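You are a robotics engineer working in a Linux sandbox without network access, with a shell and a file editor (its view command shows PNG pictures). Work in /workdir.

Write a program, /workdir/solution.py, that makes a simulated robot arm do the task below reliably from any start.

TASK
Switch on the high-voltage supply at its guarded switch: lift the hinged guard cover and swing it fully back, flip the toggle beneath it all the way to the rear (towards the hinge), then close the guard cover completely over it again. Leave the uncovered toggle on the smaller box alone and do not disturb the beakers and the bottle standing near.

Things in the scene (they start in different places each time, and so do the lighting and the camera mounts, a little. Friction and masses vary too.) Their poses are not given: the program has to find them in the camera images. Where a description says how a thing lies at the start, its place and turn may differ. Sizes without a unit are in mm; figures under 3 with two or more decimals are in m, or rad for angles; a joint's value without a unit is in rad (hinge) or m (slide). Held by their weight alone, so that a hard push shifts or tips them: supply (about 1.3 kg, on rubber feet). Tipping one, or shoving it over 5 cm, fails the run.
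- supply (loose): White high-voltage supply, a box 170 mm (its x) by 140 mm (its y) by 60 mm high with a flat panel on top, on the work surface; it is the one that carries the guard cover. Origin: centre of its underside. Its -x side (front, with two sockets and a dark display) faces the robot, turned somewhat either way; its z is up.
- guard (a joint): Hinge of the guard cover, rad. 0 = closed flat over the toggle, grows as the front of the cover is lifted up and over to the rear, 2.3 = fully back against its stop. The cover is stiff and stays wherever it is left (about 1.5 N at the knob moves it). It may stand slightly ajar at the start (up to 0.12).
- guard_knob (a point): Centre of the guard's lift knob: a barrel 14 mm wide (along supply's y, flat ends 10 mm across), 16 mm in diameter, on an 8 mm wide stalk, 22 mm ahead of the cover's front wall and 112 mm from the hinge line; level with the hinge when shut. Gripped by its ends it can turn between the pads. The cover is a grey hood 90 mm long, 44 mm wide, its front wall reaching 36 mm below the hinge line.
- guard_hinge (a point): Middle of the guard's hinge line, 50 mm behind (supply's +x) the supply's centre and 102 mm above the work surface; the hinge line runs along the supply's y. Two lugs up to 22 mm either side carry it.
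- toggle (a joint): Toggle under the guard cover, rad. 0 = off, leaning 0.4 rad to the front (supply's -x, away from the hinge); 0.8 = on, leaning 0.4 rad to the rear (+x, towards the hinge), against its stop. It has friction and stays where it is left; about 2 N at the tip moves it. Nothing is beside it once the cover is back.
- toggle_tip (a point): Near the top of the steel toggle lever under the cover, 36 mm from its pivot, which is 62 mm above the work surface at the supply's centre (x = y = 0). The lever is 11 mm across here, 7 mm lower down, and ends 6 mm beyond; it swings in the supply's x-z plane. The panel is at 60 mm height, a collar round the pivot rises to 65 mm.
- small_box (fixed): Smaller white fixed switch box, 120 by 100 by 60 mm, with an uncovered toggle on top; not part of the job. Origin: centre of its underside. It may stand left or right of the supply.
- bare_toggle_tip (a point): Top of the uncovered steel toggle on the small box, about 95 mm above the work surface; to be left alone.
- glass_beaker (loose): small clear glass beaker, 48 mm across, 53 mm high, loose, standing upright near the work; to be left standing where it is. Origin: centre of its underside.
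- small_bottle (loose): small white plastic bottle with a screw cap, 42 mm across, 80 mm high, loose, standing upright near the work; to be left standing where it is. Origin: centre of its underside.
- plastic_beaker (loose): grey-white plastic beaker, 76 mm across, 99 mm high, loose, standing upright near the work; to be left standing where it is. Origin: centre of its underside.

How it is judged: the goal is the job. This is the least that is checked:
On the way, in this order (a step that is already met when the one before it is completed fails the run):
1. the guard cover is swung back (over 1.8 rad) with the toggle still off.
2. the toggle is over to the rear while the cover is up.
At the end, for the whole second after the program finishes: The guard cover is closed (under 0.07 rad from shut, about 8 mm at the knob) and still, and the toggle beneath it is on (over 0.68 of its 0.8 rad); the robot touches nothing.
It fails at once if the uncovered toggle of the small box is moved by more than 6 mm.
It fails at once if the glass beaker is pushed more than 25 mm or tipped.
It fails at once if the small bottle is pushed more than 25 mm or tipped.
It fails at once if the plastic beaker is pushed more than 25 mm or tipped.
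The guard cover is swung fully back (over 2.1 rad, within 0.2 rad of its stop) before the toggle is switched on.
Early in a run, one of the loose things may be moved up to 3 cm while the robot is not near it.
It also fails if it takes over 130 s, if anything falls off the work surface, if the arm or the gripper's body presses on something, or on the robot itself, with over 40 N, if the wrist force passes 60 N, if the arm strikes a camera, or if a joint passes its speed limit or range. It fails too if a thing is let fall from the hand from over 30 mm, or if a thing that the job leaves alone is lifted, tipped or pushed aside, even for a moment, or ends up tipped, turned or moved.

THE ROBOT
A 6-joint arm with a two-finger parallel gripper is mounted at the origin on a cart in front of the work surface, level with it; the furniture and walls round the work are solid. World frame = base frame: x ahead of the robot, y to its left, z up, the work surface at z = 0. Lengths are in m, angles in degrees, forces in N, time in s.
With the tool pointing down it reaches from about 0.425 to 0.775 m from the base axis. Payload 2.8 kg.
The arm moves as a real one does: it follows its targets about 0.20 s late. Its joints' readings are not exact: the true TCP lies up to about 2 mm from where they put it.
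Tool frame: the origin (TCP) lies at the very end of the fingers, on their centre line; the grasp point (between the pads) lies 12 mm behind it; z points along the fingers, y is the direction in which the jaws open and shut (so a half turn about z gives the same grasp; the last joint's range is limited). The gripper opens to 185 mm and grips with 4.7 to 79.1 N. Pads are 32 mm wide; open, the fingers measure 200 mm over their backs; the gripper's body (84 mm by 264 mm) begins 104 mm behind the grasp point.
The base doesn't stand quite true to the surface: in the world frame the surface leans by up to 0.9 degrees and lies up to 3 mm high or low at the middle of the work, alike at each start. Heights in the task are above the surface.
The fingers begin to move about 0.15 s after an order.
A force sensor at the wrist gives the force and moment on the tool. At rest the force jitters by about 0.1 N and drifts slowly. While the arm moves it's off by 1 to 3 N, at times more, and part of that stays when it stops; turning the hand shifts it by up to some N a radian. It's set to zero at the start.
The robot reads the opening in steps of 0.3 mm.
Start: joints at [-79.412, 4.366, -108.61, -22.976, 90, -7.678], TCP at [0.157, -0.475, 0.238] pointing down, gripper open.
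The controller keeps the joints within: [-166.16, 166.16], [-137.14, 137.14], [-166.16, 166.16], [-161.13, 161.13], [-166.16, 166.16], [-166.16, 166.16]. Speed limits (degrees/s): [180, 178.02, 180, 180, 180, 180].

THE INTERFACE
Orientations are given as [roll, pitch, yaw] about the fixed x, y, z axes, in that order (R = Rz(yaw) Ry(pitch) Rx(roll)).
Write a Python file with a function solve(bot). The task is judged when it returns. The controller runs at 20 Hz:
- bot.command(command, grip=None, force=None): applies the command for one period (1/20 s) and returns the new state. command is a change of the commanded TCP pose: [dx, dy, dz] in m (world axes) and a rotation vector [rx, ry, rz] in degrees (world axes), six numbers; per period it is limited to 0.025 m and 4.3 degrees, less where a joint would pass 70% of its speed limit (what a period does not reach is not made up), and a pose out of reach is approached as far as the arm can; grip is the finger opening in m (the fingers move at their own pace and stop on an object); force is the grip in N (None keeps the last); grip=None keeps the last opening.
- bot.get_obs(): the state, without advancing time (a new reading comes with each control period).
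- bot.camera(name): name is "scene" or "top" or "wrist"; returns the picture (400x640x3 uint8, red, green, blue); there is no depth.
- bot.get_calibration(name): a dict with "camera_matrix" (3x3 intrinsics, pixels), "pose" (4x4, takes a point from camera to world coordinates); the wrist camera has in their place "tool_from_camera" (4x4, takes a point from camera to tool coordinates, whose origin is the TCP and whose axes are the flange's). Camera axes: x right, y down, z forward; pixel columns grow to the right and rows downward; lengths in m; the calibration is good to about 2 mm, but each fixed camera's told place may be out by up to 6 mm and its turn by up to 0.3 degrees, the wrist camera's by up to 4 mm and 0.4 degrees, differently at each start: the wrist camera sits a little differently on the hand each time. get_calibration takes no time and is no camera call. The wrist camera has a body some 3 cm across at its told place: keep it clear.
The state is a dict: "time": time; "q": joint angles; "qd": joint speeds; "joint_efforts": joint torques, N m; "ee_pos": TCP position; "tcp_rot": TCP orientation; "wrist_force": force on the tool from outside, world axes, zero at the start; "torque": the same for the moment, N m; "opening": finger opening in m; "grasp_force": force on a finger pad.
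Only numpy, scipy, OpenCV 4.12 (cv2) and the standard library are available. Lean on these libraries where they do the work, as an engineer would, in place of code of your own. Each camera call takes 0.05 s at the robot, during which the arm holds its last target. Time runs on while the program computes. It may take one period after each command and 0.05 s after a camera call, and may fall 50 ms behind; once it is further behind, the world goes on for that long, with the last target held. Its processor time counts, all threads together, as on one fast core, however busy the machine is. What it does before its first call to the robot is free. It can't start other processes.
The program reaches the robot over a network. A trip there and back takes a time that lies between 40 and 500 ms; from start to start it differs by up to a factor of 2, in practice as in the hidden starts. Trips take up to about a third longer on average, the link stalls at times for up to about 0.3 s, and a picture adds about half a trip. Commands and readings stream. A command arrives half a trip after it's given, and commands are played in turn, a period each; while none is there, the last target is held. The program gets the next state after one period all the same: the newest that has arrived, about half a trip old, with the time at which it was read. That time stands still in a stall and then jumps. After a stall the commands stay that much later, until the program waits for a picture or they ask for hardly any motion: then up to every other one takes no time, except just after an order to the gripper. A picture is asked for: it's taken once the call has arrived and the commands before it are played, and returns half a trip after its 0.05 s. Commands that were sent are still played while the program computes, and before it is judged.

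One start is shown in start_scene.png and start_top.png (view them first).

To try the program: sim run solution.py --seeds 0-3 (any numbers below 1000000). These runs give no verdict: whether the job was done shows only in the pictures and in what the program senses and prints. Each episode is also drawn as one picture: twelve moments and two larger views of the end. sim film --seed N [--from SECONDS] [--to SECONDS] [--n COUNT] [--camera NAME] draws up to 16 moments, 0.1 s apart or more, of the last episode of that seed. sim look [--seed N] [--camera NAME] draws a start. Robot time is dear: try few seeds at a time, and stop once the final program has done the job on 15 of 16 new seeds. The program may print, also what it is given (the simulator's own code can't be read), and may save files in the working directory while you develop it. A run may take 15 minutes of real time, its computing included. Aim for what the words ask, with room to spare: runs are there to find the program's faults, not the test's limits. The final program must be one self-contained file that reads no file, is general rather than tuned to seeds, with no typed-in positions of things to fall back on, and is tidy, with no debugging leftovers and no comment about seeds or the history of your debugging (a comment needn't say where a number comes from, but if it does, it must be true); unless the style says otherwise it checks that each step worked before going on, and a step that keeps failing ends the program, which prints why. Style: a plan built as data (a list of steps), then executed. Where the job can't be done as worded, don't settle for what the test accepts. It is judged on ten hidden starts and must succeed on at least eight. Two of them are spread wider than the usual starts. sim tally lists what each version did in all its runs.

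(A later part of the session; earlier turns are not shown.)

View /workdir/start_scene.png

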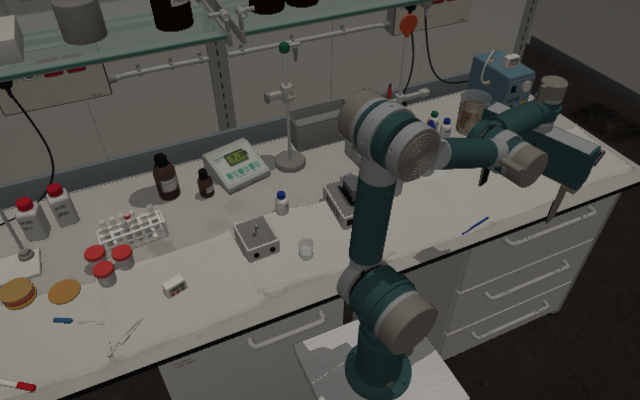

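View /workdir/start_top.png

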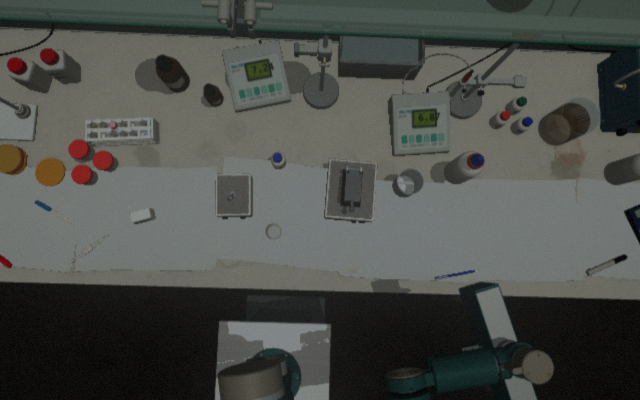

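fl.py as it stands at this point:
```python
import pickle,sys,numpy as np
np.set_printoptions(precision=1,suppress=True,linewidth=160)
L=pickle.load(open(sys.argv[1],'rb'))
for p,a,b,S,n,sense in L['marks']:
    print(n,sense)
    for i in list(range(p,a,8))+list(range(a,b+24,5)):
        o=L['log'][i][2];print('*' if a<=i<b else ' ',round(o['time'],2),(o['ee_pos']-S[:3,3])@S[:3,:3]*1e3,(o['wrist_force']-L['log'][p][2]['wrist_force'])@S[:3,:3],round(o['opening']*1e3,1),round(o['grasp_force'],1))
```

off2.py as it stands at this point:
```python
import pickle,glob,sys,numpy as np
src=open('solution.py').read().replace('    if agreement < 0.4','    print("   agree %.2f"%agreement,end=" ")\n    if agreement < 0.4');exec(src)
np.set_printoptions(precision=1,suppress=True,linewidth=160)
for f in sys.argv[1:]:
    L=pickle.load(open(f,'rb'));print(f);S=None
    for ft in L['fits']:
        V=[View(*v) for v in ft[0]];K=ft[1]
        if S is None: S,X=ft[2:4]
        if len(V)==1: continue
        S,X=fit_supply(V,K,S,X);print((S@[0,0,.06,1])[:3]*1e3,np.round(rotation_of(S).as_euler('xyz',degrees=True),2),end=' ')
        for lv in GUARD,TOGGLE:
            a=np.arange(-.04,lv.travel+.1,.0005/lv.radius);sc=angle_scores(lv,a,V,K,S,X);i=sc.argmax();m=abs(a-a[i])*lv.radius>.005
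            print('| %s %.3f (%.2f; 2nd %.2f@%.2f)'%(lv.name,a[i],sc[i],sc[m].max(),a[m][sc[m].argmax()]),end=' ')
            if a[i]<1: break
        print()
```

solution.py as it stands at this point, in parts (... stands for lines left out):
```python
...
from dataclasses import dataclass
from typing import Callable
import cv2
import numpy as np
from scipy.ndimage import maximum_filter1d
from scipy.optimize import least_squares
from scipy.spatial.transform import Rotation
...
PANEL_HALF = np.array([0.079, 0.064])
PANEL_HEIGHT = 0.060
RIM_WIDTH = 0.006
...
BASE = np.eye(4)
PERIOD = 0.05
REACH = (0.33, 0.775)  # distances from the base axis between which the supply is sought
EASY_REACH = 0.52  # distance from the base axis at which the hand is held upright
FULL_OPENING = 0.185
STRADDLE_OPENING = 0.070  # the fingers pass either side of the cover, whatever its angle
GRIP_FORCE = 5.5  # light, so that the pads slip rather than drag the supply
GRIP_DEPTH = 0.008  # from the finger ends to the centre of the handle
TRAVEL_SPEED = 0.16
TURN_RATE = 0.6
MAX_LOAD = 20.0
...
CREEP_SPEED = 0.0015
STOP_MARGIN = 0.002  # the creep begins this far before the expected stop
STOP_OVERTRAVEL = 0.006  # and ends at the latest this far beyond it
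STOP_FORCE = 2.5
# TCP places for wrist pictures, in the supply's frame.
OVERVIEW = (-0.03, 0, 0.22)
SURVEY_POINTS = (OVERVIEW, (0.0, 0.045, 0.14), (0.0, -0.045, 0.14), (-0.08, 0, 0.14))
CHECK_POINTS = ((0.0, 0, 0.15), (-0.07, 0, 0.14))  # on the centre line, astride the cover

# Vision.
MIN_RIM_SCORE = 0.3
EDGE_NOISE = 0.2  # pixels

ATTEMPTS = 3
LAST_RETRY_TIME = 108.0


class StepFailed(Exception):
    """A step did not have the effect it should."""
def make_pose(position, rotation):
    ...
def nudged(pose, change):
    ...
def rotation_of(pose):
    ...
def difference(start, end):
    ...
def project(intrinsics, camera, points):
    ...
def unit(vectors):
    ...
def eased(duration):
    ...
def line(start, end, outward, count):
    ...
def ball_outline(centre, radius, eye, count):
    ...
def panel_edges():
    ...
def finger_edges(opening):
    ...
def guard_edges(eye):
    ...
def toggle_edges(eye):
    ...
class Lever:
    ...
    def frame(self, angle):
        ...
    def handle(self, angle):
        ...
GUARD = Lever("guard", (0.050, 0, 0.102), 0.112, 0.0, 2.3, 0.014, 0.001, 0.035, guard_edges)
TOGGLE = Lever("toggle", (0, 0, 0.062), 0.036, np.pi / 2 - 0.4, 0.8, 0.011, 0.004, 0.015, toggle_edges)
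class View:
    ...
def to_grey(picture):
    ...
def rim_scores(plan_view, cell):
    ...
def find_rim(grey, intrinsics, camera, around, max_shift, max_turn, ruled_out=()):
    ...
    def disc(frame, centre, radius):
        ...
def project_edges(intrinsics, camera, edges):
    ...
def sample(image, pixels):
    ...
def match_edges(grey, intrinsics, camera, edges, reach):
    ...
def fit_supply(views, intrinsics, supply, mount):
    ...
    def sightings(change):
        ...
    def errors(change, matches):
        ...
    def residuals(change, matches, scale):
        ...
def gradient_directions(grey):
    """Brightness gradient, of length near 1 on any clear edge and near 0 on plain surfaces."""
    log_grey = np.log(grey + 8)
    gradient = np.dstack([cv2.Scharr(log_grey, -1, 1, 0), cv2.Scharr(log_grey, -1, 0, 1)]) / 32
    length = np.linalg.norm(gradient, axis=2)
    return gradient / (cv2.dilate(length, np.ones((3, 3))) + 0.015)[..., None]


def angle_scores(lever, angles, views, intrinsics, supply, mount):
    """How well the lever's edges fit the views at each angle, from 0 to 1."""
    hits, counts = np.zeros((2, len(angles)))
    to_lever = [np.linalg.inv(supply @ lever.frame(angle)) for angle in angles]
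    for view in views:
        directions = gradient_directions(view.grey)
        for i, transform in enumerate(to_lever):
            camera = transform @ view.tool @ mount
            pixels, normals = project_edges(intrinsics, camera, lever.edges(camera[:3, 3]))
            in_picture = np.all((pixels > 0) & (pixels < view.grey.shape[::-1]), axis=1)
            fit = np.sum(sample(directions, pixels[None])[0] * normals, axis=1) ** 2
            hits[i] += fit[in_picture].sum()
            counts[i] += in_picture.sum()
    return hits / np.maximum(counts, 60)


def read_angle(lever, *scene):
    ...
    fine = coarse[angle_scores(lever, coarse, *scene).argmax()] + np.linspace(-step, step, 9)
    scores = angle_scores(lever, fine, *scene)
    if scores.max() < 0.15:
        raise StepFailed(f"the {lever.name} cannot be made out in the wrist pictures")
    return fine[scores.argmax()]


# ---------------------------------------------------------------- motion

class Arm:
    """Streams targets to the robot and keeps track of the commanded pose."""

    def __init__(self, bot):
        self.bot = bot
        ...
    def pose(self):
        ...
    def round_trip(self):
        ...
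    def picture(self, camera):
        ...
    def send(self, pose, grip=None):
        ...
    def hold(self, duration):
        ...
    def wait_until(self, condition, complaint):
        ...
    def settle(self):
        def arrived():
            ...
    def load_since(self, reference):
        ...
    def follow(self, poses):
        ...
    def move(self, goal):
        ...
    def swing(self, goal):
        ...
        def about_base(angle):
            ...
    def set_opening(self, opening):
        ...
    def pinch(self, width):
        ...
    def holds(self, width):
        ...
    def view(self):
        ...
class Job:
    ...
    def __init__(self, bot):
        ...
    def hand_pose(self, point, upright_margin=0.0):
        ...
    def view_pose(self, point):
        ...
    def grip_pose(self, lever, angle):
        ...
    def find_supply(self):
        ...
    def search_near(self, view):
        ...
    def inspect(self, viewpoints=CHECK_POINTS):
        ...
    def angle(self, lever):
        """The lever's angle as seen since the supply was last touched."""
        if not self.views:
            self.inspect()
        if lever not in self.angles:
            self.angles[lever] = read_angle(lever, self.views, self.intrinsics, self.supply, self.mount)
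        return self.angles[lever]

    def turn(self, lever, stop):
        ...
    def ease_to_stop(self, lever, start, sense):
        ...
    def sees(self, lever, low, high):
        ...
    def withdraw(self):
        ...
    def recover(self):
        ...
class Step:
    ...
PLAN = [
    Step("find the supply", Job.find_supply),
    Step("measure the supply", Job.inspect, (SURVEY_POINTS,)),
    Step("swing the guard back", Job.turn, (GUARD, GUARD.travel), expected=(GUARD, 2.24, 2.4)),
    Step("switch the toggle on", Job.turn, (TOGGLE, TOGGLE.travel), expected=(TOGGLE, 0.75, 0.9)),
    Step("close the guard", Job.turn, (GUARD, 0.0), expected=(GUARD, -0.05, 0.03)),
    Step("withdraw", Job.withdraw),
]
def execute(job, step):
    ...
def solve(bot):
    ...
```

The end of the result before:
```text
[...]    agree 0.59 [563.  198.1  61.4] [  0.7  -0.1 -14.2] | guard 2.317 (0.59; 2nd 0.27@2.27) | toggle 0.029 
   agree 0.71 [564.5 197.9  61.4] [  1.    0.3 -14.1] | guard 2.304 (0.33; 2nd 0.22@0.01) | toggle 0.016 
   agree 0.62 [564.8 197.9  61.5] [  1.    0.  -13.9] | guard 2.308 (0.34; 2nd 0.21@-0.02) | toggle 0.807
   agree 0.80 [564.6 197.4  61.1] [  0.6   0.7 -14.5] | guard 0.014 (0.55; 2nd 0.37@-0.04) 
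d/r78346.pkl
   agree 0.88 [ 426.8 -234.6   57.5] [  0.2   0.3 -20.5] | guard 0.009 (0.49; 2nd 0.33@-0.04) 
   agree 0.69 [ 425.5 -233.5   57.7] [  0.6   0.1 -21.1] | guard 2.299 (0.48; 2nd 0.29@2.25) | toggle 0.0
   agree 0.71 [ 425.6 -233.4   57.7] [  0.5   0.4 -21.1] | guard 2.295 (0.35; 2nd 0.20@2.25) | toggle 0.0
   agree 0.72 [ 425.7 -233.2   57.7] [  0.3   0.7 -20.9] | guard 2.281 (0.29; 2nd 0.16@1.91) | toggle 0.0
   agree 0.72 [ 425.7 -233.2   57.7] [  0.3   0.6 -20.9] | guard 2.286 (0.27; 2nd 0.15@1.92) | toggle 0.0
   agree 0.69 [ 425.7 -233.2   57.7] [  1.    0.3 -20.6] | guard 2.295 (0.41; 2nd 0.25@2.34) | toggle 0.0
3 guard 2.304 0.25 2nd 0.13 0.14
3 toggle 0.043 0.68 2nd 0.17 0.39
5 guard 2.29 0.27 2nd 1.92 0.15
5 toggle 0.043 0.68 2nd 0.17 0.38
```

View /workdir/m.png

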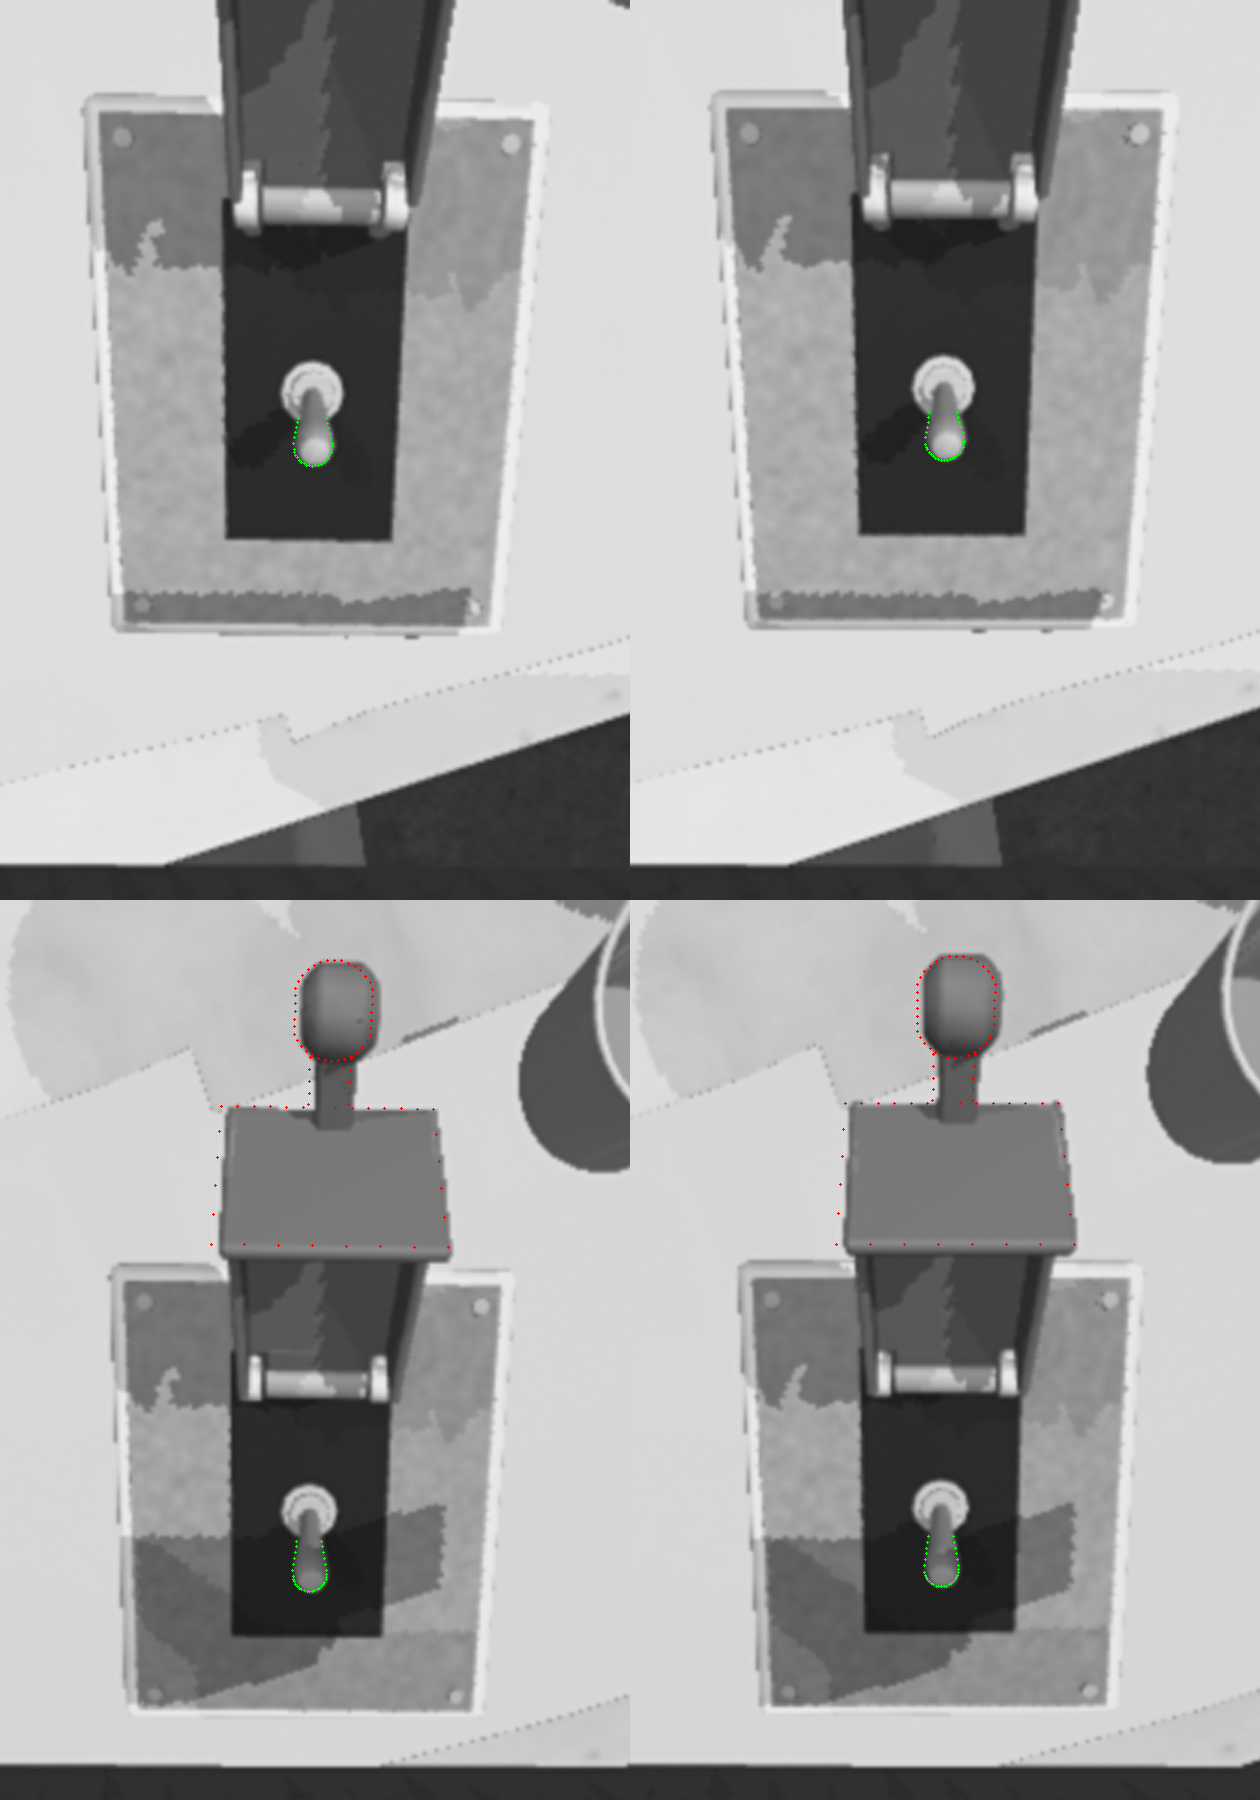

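```bash
cd /workdir; python3 - <<'E'
s=open('solution.py').read()
def rep(a,b):
    global s
    assert s.count(a)==1,a
    s=s.replace(a,b)
def between(a,b,new):
    global s
    i=s.index(a);j=s.index(b,i);s=s[:i]+new+s[j:]
rep('EDGE_NOISE = 0.2  # pixels\n','MIN_LEVER_SCORE = 0.2\nEDGE_NOISE = 0.4  # pixels\nROLLS = np.linspace(-0.02, 0.02, 17)  # errors in the supply\'s roll that are tried when reading a lever\n')
between('def angle_scores','# ---------------------------------------------------------------- motion','''def rolled(supply, roll):
    """The supply's pose after a slight roll about the centre line of its panel."""
    return nudged(supply, [0, roll * PANEL_HEIGHT, 0, roll, 0, 0])


def lever_scores(lever, angles, views, intrinsics, supply, mount):
    """How well the lever's edges fit the views, from 0 to 1, for each angle and each of ROLLS."""
    hits, counts = np.zeros((2, len(angles), len(ROLLS)))
    to_lever = [np.linalg.inv(lever.frame(angle)) for angle in angles]
    for view in views:
        directions = gradient_directions(view.grey)
        cameras = np.linalg.inv([supply, rolled(supply, ROLLS[-1])]) @ view.tool @ mount
        for i, transform in enumerate(to_lever):
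            camera, camera_if_rolled = transform @ cameras
            edges = lever.edges(camera[:3, 3])
            pixels, normals = project_edges(intrinsics, camera, edges)
            drift = (project(intrinsics, camera_if_rolled, edges[:, :3]) - pixels) / ROLLS[-1]
            fit = np.sum(sample(directions, pixels + ROLLS[:, None, None] * drift) * normals, axis=2) ** 2
            in_picture = np.all((pixels > 0) & (pixels < view.grey.shape[::-1]), axis=1)
            hits[i] += fit[:, in_picture].sum(axis=1)
            counts[i] += in_picture.sum()
    return hits / np.maximum(counts, 60)


def read_lever(lever, *scene):
    """The lever's angle, searched over its whole travel, and the roll of the supply that suits it."""
    step = 0.001 / lever.radius
    coarse = np.arange(-4 * step, lever.travel + 5 * step, step)
    fine = coarse[lever_scores(lever, coarse, *scene).max(axis=1).argmax()] + np.linspace(-step, step, 9)
    _, score, _, (roll_index, angle_index) = cv2.minMaxLoc(lever_scores(lever, fine, *scene))
    if score < MIN_LEVER_SCORE:
        raise StepFailed(f"the {lever.name} cannot be made out in the wrist pictures")
    return fine[angle_index], ROLLS[roll_index]


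''')
rep('''            self.angles[lever] = read_angle(lever, self.views, self.intrinsics, self.supply, self.mount)
''','''            self.angles[lever], roll = read_lever(lever, self.views, self.intrinsics, self.supply, self.mount)
            # A handle high above the panel shows the roll better than the panel does.
            if lever.handle(self.angles[lever])[2] > PANEL_HEIGHT + 0.1:
                self.supply = rolled(self.supply, roll)
''')
open('solution.py','w').write(s)
for f in 'off2.py','show.py':
    t=open(f).read().replace('angle_scores(lv,a,V,K,S,X)','lever_scores(lv,a,V,K,S,X).max(1)');open(f,'w').write(t)
E
python3 off2.py d/r*.pkl; cat solution.py rec.py > dev.py; sim run dev.py --seeds 11,59,64,73
```

```text
d/r37356.pkl
   agree 0.94 [626.9 115.6  60.7] [  0.4   0.5 -17. ] | guard 0.089 (0.41; 2nd 0.37@0.13) 
   agree 0.72 [625.3 115.9  60.6] [  0.8   0.5 -16.8] | guard 2.299 (0.52; 2nd 0.31@2.25) | toggle 0.016 (0.73; 2nd 0.32@0.47) 
   agree 0.72 [625.4 115.8  61. ] [  1.1   0.4 -16.9] | guard 2.295 (0.49; 2nd 0.31@2.25) | toggle 0.016 (0.74; 2nd 0.30@0.47) 
   agree 0.68 [625.9 116.   60.7] [  0.6   0.5 -16.7] | guard 2.299 (0.55; 2nd 0.28@2.25) | toggle 0.016 (0.73; 2nd 0.30@0.49) 
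   agree 0.71 [626.2 115.7  60.9] [  0.9   0.5 -16.8] | guard 2.295 (0.53; 2nd 0.28@2.25) | toggle 0.793 (0.70; 2nd 0.32@0.47) 
   agree 0.69 [626.1 115.6  60.9] [  1.1   0.4 -16.8] | guard 2.299 (0.54; 2nd 0.28@2.25) | toggle 0.793 (0.69; 2nd 0.31@0.47) 
   agree 0.72 [626.2 115.7  61. ] [  0.8   0.3 -16.8] | guard 2.299 (0.55; 2nd 0.29@2.25) | toggle 0.793 (0.70; 2nd 0.31@0.47) 
   agree 0.91 [626.5 115.4  60.7] [  0.5   0.5 -17.1] | guard 0.009 (0.49; 2nd 0.40@-0.04) 
d/r4714.pkl
   agree 0.84 [564.4 196.7  61.2] [  0.4   0.2 -14.2] | guard 0.018 (0.57; 2nd 0.39@-0.03) 
   agree 0.74 [563.1 198.2  61.4] [  0.3   0.3 -14.2] | guard 2.304 (0.56; 2nd 0.33@2.25) | toggle 0.016 (0.77; 2nd 0.41@0.17) 
   agree 0.59 [562.9 198.   61. ] [  0.7   0.4 -14.1] | guard 2.304 (0.55; 2nd 0.32@2.26) | toggle 0.016 (0.75; 2nd 0.37@0.17) 
   agree 0.59 [563.  198.1  61.3] [  0.7   0.1 -14.2] | guard 2.313 (0.60; 2nd 0.30@2.27) | toggle 0.029 (0.75; 2nd 0.35@0.18) 
   agree 0.70 [564.5 197.9  61.4] [  1.    0.2 -14.1] | guard 2.304 (0.55; 2nd 0.32@2.26) | toggle 0.029 (0.73; 2nd 0.31@0.18) 
   agree 0.61 [564.8 197.9  61.5] [  1.    0.1 -13.9] | guard 2.308 (0.57; 2nd 0.31@2.26) | toggle 0.807 (0.66; 2nd 0.31@0.58) 
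   agree 0.80 [564.6 197.4  61.2] [  0.6   0.6 -14.5] | guard 0.014 (0.56; 2nd 0.37@-0.04) 
d/r78346.pkl
   agree 0.88 [ 426.8 -234.6   57.5] [  0.1   0.2 -20.5] | guard 0.009 (0.53; 2nd 0.35@-0.04) 
   agree 0.69 [ 425.4 -233.4   57.7] [  0.5   0.2 -21.1] | guard 2.299 (0.55; 2nd 0.31@2.25) | toggle 0.043 (0.81; 2nd 0.34@0.20) 
   agree 0.71 [ 425.6 -233.5   57.8] [  0.6   0.3 -21.1] | guard 2.295 (0.56; 2nd 0.33@2.25) | toggle 0.043 (0.80; 2nd 0.32@0.20) 
   agree 0.72 [ 425.8 -233.2   57.7] [  0.3   0.6 -20.9] | guard 2.281 (0.59; 2nd 0.34@2.33) | toggle 0.029 (0.81; 2nd 0.34@0.18) 
   agree 0.72 [ 425.7 -233.2   57.7] [  0.3   0.6 -20.9] | guard 2.281 (0.58; 2nd 0.35@2.33) | toggle 0.029 (0.81; 2nd 0.34@0.18) 
   agree 0.69 [ 425.7 -233.2   57.8] [  0.9   0.4 -20.6] | guard 2.290 (0.57; 2nd 0.33@2.25) | toggle 0.043 (0.81; 2nd 0.32@0.20) 
seed 11: ran (87.23 s, 2.63 s of it while the program computed)
  peaks (forces smoothed over 0.04 s; joint_speed as a share of its limit): {'wrist_N': 11.46, 'joint_speed': 0.23}
  printed:
    0.0 s: find the supply
    7.3 s: measure the supply
        fit [628.4  93.2  60.3] [  0.21   0.69 -31.2 ] [  77.4   -6.9 -209.9]
    16.5 s: swing the guard back
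        crept 4.4 mm, peak dF 9.0 end [ 0.  -4.5  7.4] opening 13.7
        fit [628.4  94.6  60.6] [  0.22   0.35 -30.86] [  77.9   -6.2 -209.7]
      the guard is at 2.304 rad
    40.5 s: switch the toggle on
        crept 3.8 mm, peak dF 6.1 end [-5.3 -1.  -1.5] opening 10.6
        fit [630.4  93.9  60.4] [  0.73   0.65 -30.76] [  77.9   -6.  -209.7]
      the toggle is at 0.799 rad
    58.0 s: close the guard
        crept 4.8 mm, peak dF 8.1 end [ 2.8 -3.3  2.6] opening 13.7
        fit [629.7  94.5  60.4] [  0.64   0.5  -30.51] [  78.1   -5.9 -209.6]
      the guard is at 0.002 rad
    82.3 s: withdraw
    Done: the supply is on and its guard is closed.
        d/r21451.pkl rim [1.0, 0.66] trip 0.4056000000000002
seed 59: ran (84.12 s, 2.5 s of it while the program computed)
  peaks (forces smoothed over 0.04 s; joint_speed as a share of its limit): {'wrist_N': 12.21, 'joint_speed': 0.32}
  printed:
    0.0 s: find the supply
    6.1 s: measure the supply
        fit [ 656.3 -118.    58.9] [ 0.38  0.31 10.66] [  73.    -5.  -209.1]
    14.6 s: swing the guard back
        crept 3.8 mm, peak dF 7.5 end [ 0.4 -3.4  5.1] opening 13.7
        fit [ 655.6 -118.6   59.2] [ 0.58  0.16 10.89] [  73.1   -4.8 -209.1]
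      the guard is at 2.290 rad
    37.4 s: switch the toggle on
        crept 7.9 mm, peak dF 10.3 end [-2.3  2.5  6.8] opening 10.6
        fit [ 660.5 -117.7   59.3] [ 0.33 -0.27 10.82] [  73.3   -4.4 -209. ]
      the toggle is at 0.812 rad
    56.5 s: close the guard
        crept 4.1 mm, peak dF 8.8 end [-6.4  3.9  4.7] opening 13.7
        fit [ 660.6 -117.7   59.1] [ 0.8   0.34 11.  ] [  73.2   -4.8 -209. ]
      the guard is at 0.007 rad
    79.4 s: withdraw
    Done: the supply is on and its guard is closed.
        d/r94921.pkl rim [0.67, 0.69] trip 0.31389999999999957
seed 64: ran (81.43 s, 2.51 s of it while the program computed)
  peaks (forces smoothed over 0.04 s; joint_speed as a share of its limit): {'wrist_N': 11.47, 'joint_speed': 0.21}
  printed:
    0.0 s: find the supply
    5.2 s: measure the supply
        fit [ 531.1 -302.8   57.6] [  0.5    0.53 -11.42] [  73.7   -4.2 -211.1]
    14.2 s: swing the guard back
        crept 4.2 mm, peak dF 9.1 end [0.3 4.9 6.1] opening 13.7
        fit [ 531.2 -302.9   58. ] [  0.22   0.07 -11.47] [  73.4   -4.6 -211.3]
      the guard is at 2.308 rad
    37.2 s: switch the toggle on
        crept 3.0 mm, peak dF 5.6 end [-5.1  2.3  0.6] opening 10.6
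        fit [ 531.3 -302.9   58.1] [  0.37  -0.03 -11.57] [  73.5   -4.2 -211.3]
      the toggle is at 0.792 rad
    53.5 s: close the guard
        crept 3.8 mm, peak dF 7.5 end [-0.5  0.8  4. ] opening 13.7
        fit [ 531.1 -303.4   58.2] [  0.66  -0.29 -11.9 ] [  73.5   -4.2 -211.3]
      the guard is at -0.004 rad
    76.7 s: withdraw
    Done: the supply is on and its guard is closed.
        d/r41941.pkl rim [0.64, 0.62] trip 0.3694333333333337
seed 73: ran (85.37 s, 2.67 s of it while the program computed)
  peaks (forces smoothed over 0.04 s; joint_speed as a share of its limit): {'wrist_N': 13.54, 'joint_speed': 0.17}
  printed:
    0.0 s: find the supply
    5.2 s: measure the supply
        fit [ 406.6 -224.    57.7] [ 0.14  0.18 18.52] [  73.    -5.7 -207.6]
    14.5 s: swing the guard back
        crept 5.0 mm, peak dF 10.2 end [ 1.1 -5.7  7.1] opening 13.7
        fit [ 405.7 -224.2   57.9] [-0.2  -0.04 18.78] [  73.1   -5.9 -207.5]
      the guard is at 2.304 rad
    39.3 s: switch the toggle on
        crept 2.9 mm, peak dF 6.4 end [-5.3  0.2 -2. ] opening 10.6
        fit [ 406.1 -224.3   58.2] [ 0.23 -0.14 18.83] [  73.2   -5.8 -207.4]
      the toggle is at 0.806 rad
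    56.3 s: close the guard
        crept 4.1 mm, peak dF 7.1 end [-4.2  2.8  3.5] opening 13.7
        fit [ 406.5 -224.1   58. ] [-0.13  0.26 19.  ] [  73.1   -5.9 -207.5]
      the guard is at 0.000 rad
    80.3 s: withdraw
    Done: the supply is on and its guard is closed.
        d/r37827.pkl rim [0.5, 0.45] trip 0.4138999999999989
seed 11 drawn, picture: /workdir/pics/film_10_11.png
seed 59 drawn, picture: /workdir/pics/film_10_59.png
seed 64 drawn, picture: /workdir/pics/film_10_64.png
seed 73 drawn, picture: /workdir/pics/film_10_73.png
4 run
```

```bash
cd /workdir; python3 fl.py d/r94921.pkl | sed -n '/^toggle/,/^guard/p'; python3 fl.py d/r21451.pkl | sed -n '/^toggle/,/^guard/p' | tail -22; python3 off2.py d/r21451.pkl d/r94921.pkl d/r41941.pkl d/r37827.pkl; sim tally | tail -2
```

View /workdir/pics/film_10_59.png

```text
toggle 1
  40.67 [-15.6  -0.4  87.8] [0. 0. 0.] 69.9 0.0
  41.08 [-15.5  -0.   87.2] [0.  0.1 0.3] 69.9 0.0
  41.48 [-15.5  -0.   87.2] [0.  0.2 0.2] 19.7 0.0
  41.86 [-15.9   0.2  86.9] [-0.1  0.1  0.3] 19.0 0.0
  42.27 [-15.9   0.2  86.9] [0.1 0.1 0.3] 15.0 0.0
  42.66 [-15.9   0.2  86.9] [ 0.  -0.   0.3] 10.6 5.5
  43.07 [-15.8   0.2  86.9] [0.  0.  0.2] 10.6 5.5
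  43.47 [-15.8   0.2  86.9] [-0.1 -0.1  0.2] 10.6 5.5
  43.87 [-13.6   0.2  87.2] [-4.5  0.   8. ] 10.6 5.5
  44.27 [-5.   0.2 88.1] [-2.3 -0.6  6.2] 10.6 5.5
* 44.67 [ 3.7  0.3 87.1] [-0.8 -1.2  5. ] 10.6 5.5
* 44.92 [ 7.3  0.2 86.2] [-1.3 -1.2  2.3] 10.6 5.5
* 45.02 [ 8.1  0.2 85.9] [-1.6 -1.3  1.2] 10.6 5.5
* 45.42 [ 8.9  0.2 85.9] [-3.4 -1.3 -3.6] 10.6 5.5
* 45.67 [ 9.1  0.4 86. ] [-1.7 -1.4 -8. ] 10.6 5.5
* 45.9 [ 9.6  0.8 86.3] [-1.7 -0.1 -9.2] 10.6 5.5
* 46.17 [10.2  0.7 86.7] [-1.6  1.  -9.4] 10.6 5.5
* 46.41 [10.6  0.5 86.8] [-1.3  0.8 -9.9] 10.6 5.5
* 46.67 [11.   0.2 86.8] [-1.4  0.6 -9.7] 10.6 5.5
* 46.91 [11.4  0.2 86.7] [-1.7  0.5 -9.3] 10.6 5.5
* 47.16 [11.8  0.1 86.7] [-2.3  0.5 -8.4] 10.6 5.5
* 47.39 [12.1  0.  86.7] [-3.   0.8 -7. ] 10.6 5.5
* 47.65 [12.5 -0.1 86.6] [-3.1  0.9 -5.8] 10.6 5.5
* 47.91 [12.9 -0.1 86.5] [-3.   1.4 -4.7] 10.6 5.5
* 48.17 [13.3 -0.1 86.3] [-2.9  1.9 -3.7] 10.6 5.5
* 48.42 [13.7 -0.1 86.2] [-2.7  2.5 -2.3] 10.6 5.5
* 48.67 [14.  -0.2 86. ] [-2.4  3.1 -1.1] 10.6 5.5
* 48.92 [14.4 -0.2 85.9] [-2.1  2.4 -0.3] 10.6 5.5
* 49.16 [14.7 -0.1 85.7] [-1.7  2.5  0.7] 10.6 5.5
* 49.42 [15.1 -0.2 85.5] [-1.3  2.4  1.8] 10.6 5.5
* 49.67 [15.4 -0.1 85.4] [-0.9  2.2  3. ] 10.6 5.5
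* 49.92 [15.7 -0.1 85.2] [-0.4  2.5  4. ] 10.6 5.5
* 50.17 [16.1 -0.2 85. ] [-0.1  2.3  5. ] 10.6 5.5
* 50.42 [16.4 -0.1 84.8] [-0.9  1.9  5.8] 10.6 5.5
  50.67 [16.6 -0.2 84.7] [-3.1  2.9  7.5] 10.6 5.5
  50.92 [16.8 -0.2 84.5] [-5.2  3.3  8.8] 10.6 5.5
  51.17 [16.7 -0.1 83.3] [-0.   0.5 -0.1] 26.5 0.0
  51.42 [16.6 -0.1 83. ] [-0.1  0.  -0.1] 67.7 0.0
  51.67 [16.7  0.1 83.1] [-0.1  0.1 -0.2] 69.9 0.0
guard -1
  47.62 [-11.6  -0.2  88.3] [-2.4  0.5  1.6] 10.6 5.5
  48.02 [-2.4 -0.2 89.2] [-1.9  0.6 -0.7] 10.6 5.5
* 48.24 [ 2.4 -0.2 88.7] [-2.   0.5 -0.8] 10.6 5.5
* 48.48 [ 6.6 -0.1 87.9] [-2.3  0.1 -1.3] 10.6 5.5
* 48.73 [ 8.7 -0.2 87.3] [-2.6 -0.3 -1.7] 10.6 5.5
* 48.99 [ 9.  -0.1 87.2] [-3.  -0.6 -2.4] 10.6 5.5
* 49.23 [ 9.  -0.1 87.2] [-3.2 -0.7 -3. ] 10.6 5.5
* 49.49 [ 9.1 -0.1 87.2] [-3.4 -0.8 -3.4] 10.6 5.5
* 49.73 [ 9.1 -0.1 87.2] [-3.5 -1.3 -4.2] 10.6 5.5
* 49.96 [ 9.5 -0.1 87.1] [-3.7 -1.7 -3.9] 10.6 5.5
* 50.24 [ 9.9 -0.1 87. ] [-3.6 -1.2 -4.6] 10.6 5.5
* 50.48 [10.3  0.  87. ] [-3.4 -1.1 -4.6] 10.6 5.5
* 50.74 [10.7  0.1 87. ] [-3.8 -1.1 -4.4] 10.6 5.5
* 50.98 [11.   0.1 86.8] [-3.4 -1.3 -3.8] 10.6 5.5
* 51.25 [11.4  0.1 86.7] [-4.3 -0.8 -3.1] 10.6 5.5
* 51.49 [11.8  0.2 86.7] [-5.1 -1.1 -2. ] 10.6 5.5
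  51.74 [12.2  0.3 86.7] [-5.4 -1.1 -0.9] 10.6 5.5
  51.97 [12.5  0.4 86.6] [-5.7 -1.2 -0.4] 10.6 5.5
  52.24 [14.1  0.3 87.5] [0.2 0.2 0.5] 19.3 0.0
  52.49 [14.5  0.1 87.7] [-0.1  0.1 -0.1] 64.3 0.0
  52.74 [14.4 -0.  87.2] [-0.   0.2  0.1] 69.9 0.0
guard -1
d/r21451.pkl
   agree 0.92 [628.4  93.2  60.3] [  0.2   0.7 -31.2] | guard 0.036 (0.62; 2nd 0.42@-0.01) 
   agree 0.70 [628.4  94.6  60.6] [  0.2   0.3 -30.9] | guard 2.304 (0.58; 2nd 0.34@2.26) | toggle 0.016 (0.79; 2nd 0.38@0.17) 
   agree 0.70 [630.4  93.8  60.4] [  0.6   0.6 -30.8] | guard 2.295 (0.56; 2nd 0.33@2.34) | toggle 0.793 (0.66; 2nd 0.28@0.54) 
   agree 0.94 [629.7  94.4  60.5] [  0.7   0.6 -30.5] | guard 0.005 (0.59; 2nd 0.38@0.05) 
d/r94921.pkl
   agree 0.94 [ 656.3 -118.    58.9] [ 0.4  0.3 10.7] | guard 0.018 (0.47; 2nd 0.35@0.07) 
   agree 0.71 [ 655.6 -118.6   59.2] [ 0.6  0.2 10.9] | guard 2.290 (0.51; 2nd 0.35@2.25) | toggle 0.043 (0.78; 2nd 0.31@0.20) 
   agree 0.70 [ 660.5 -117.7   59.3] [ 0.3 -0.3 10.8] | guard 2.304 (0.50; 2nd 0.32@2.26) | toggle 0.807 (0.68; 2nd 0.26@0.53) 
   agree 0.95 [ 660.7 -117.7   59.1] [ 0.7  0.3 11. ] | guard 0.009 (0.53; 2nd 0.42@-0.04) 
d/r41941.pkl
   agree 0.93 [ 531.1 -302.8   57.6] [  0.5   0.5 -11.4] | guard 0.098 (0.48; 2nd 0.40@0.15) 
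   agree 0.71 [ 531.2 -302.9   58. ] [  0.2   0.1 -11.5] | guard 2.308 (0.53; 2nd 0.32@2.25) | toggle 0.043 (0.72; 2nd 0.28@0.20) 
   agree 0.70 [ 531.3 -302.8   58.1] [  0.2  -0.1 -11.6] | guard 2.299 (0.48; 2nd 0.28@2.25) | toggle 0.793 (0.58; 2nd 0.25@0.56) 
   agree 0.96 [ 531.1 -303.4   58.2] [  0.5  -0.3 -11.9] | guard -0.004 (0.48; 2nd 0.34@0.06) 
d/r37827.pkl
   agree 0.85 [ 406.6 -224.    57.7] [ 0.1  0.2 18.5] | guard 0.009 (0.49; 2nd 0.32@-0.04) 
   agree 0.69 [ 405.7 -224.2   57.9] [-0.2 -0.  18.8] | guard 2.304 (0.59; 2nd 0.32@2.26) | toggle 0.002 (0.84; 2nd 0.38@0.15) 
   agree 0.71 [ 406.  -224.3   58.2] [ 0.  -0.1 18.8] | guard 2.304 (0.58; 2nd 0.33@2.26) | toggle 0.807 (0.67; 2nd 0.30@0.57) 
   agree 0.87 [ 406.5 -224.1   58. ] [-0.3  0.3 19. ] | guard 0.000 (0.50; 2nd 0.31@0.05) 
version 5, dev.py: 4 runs, on seeds 11,59,64,73; peak wrist force 14 N, highest fall 0 mm, largest shift of a thing to be left alone 0 mm
The program as it stands hasn't run.
```

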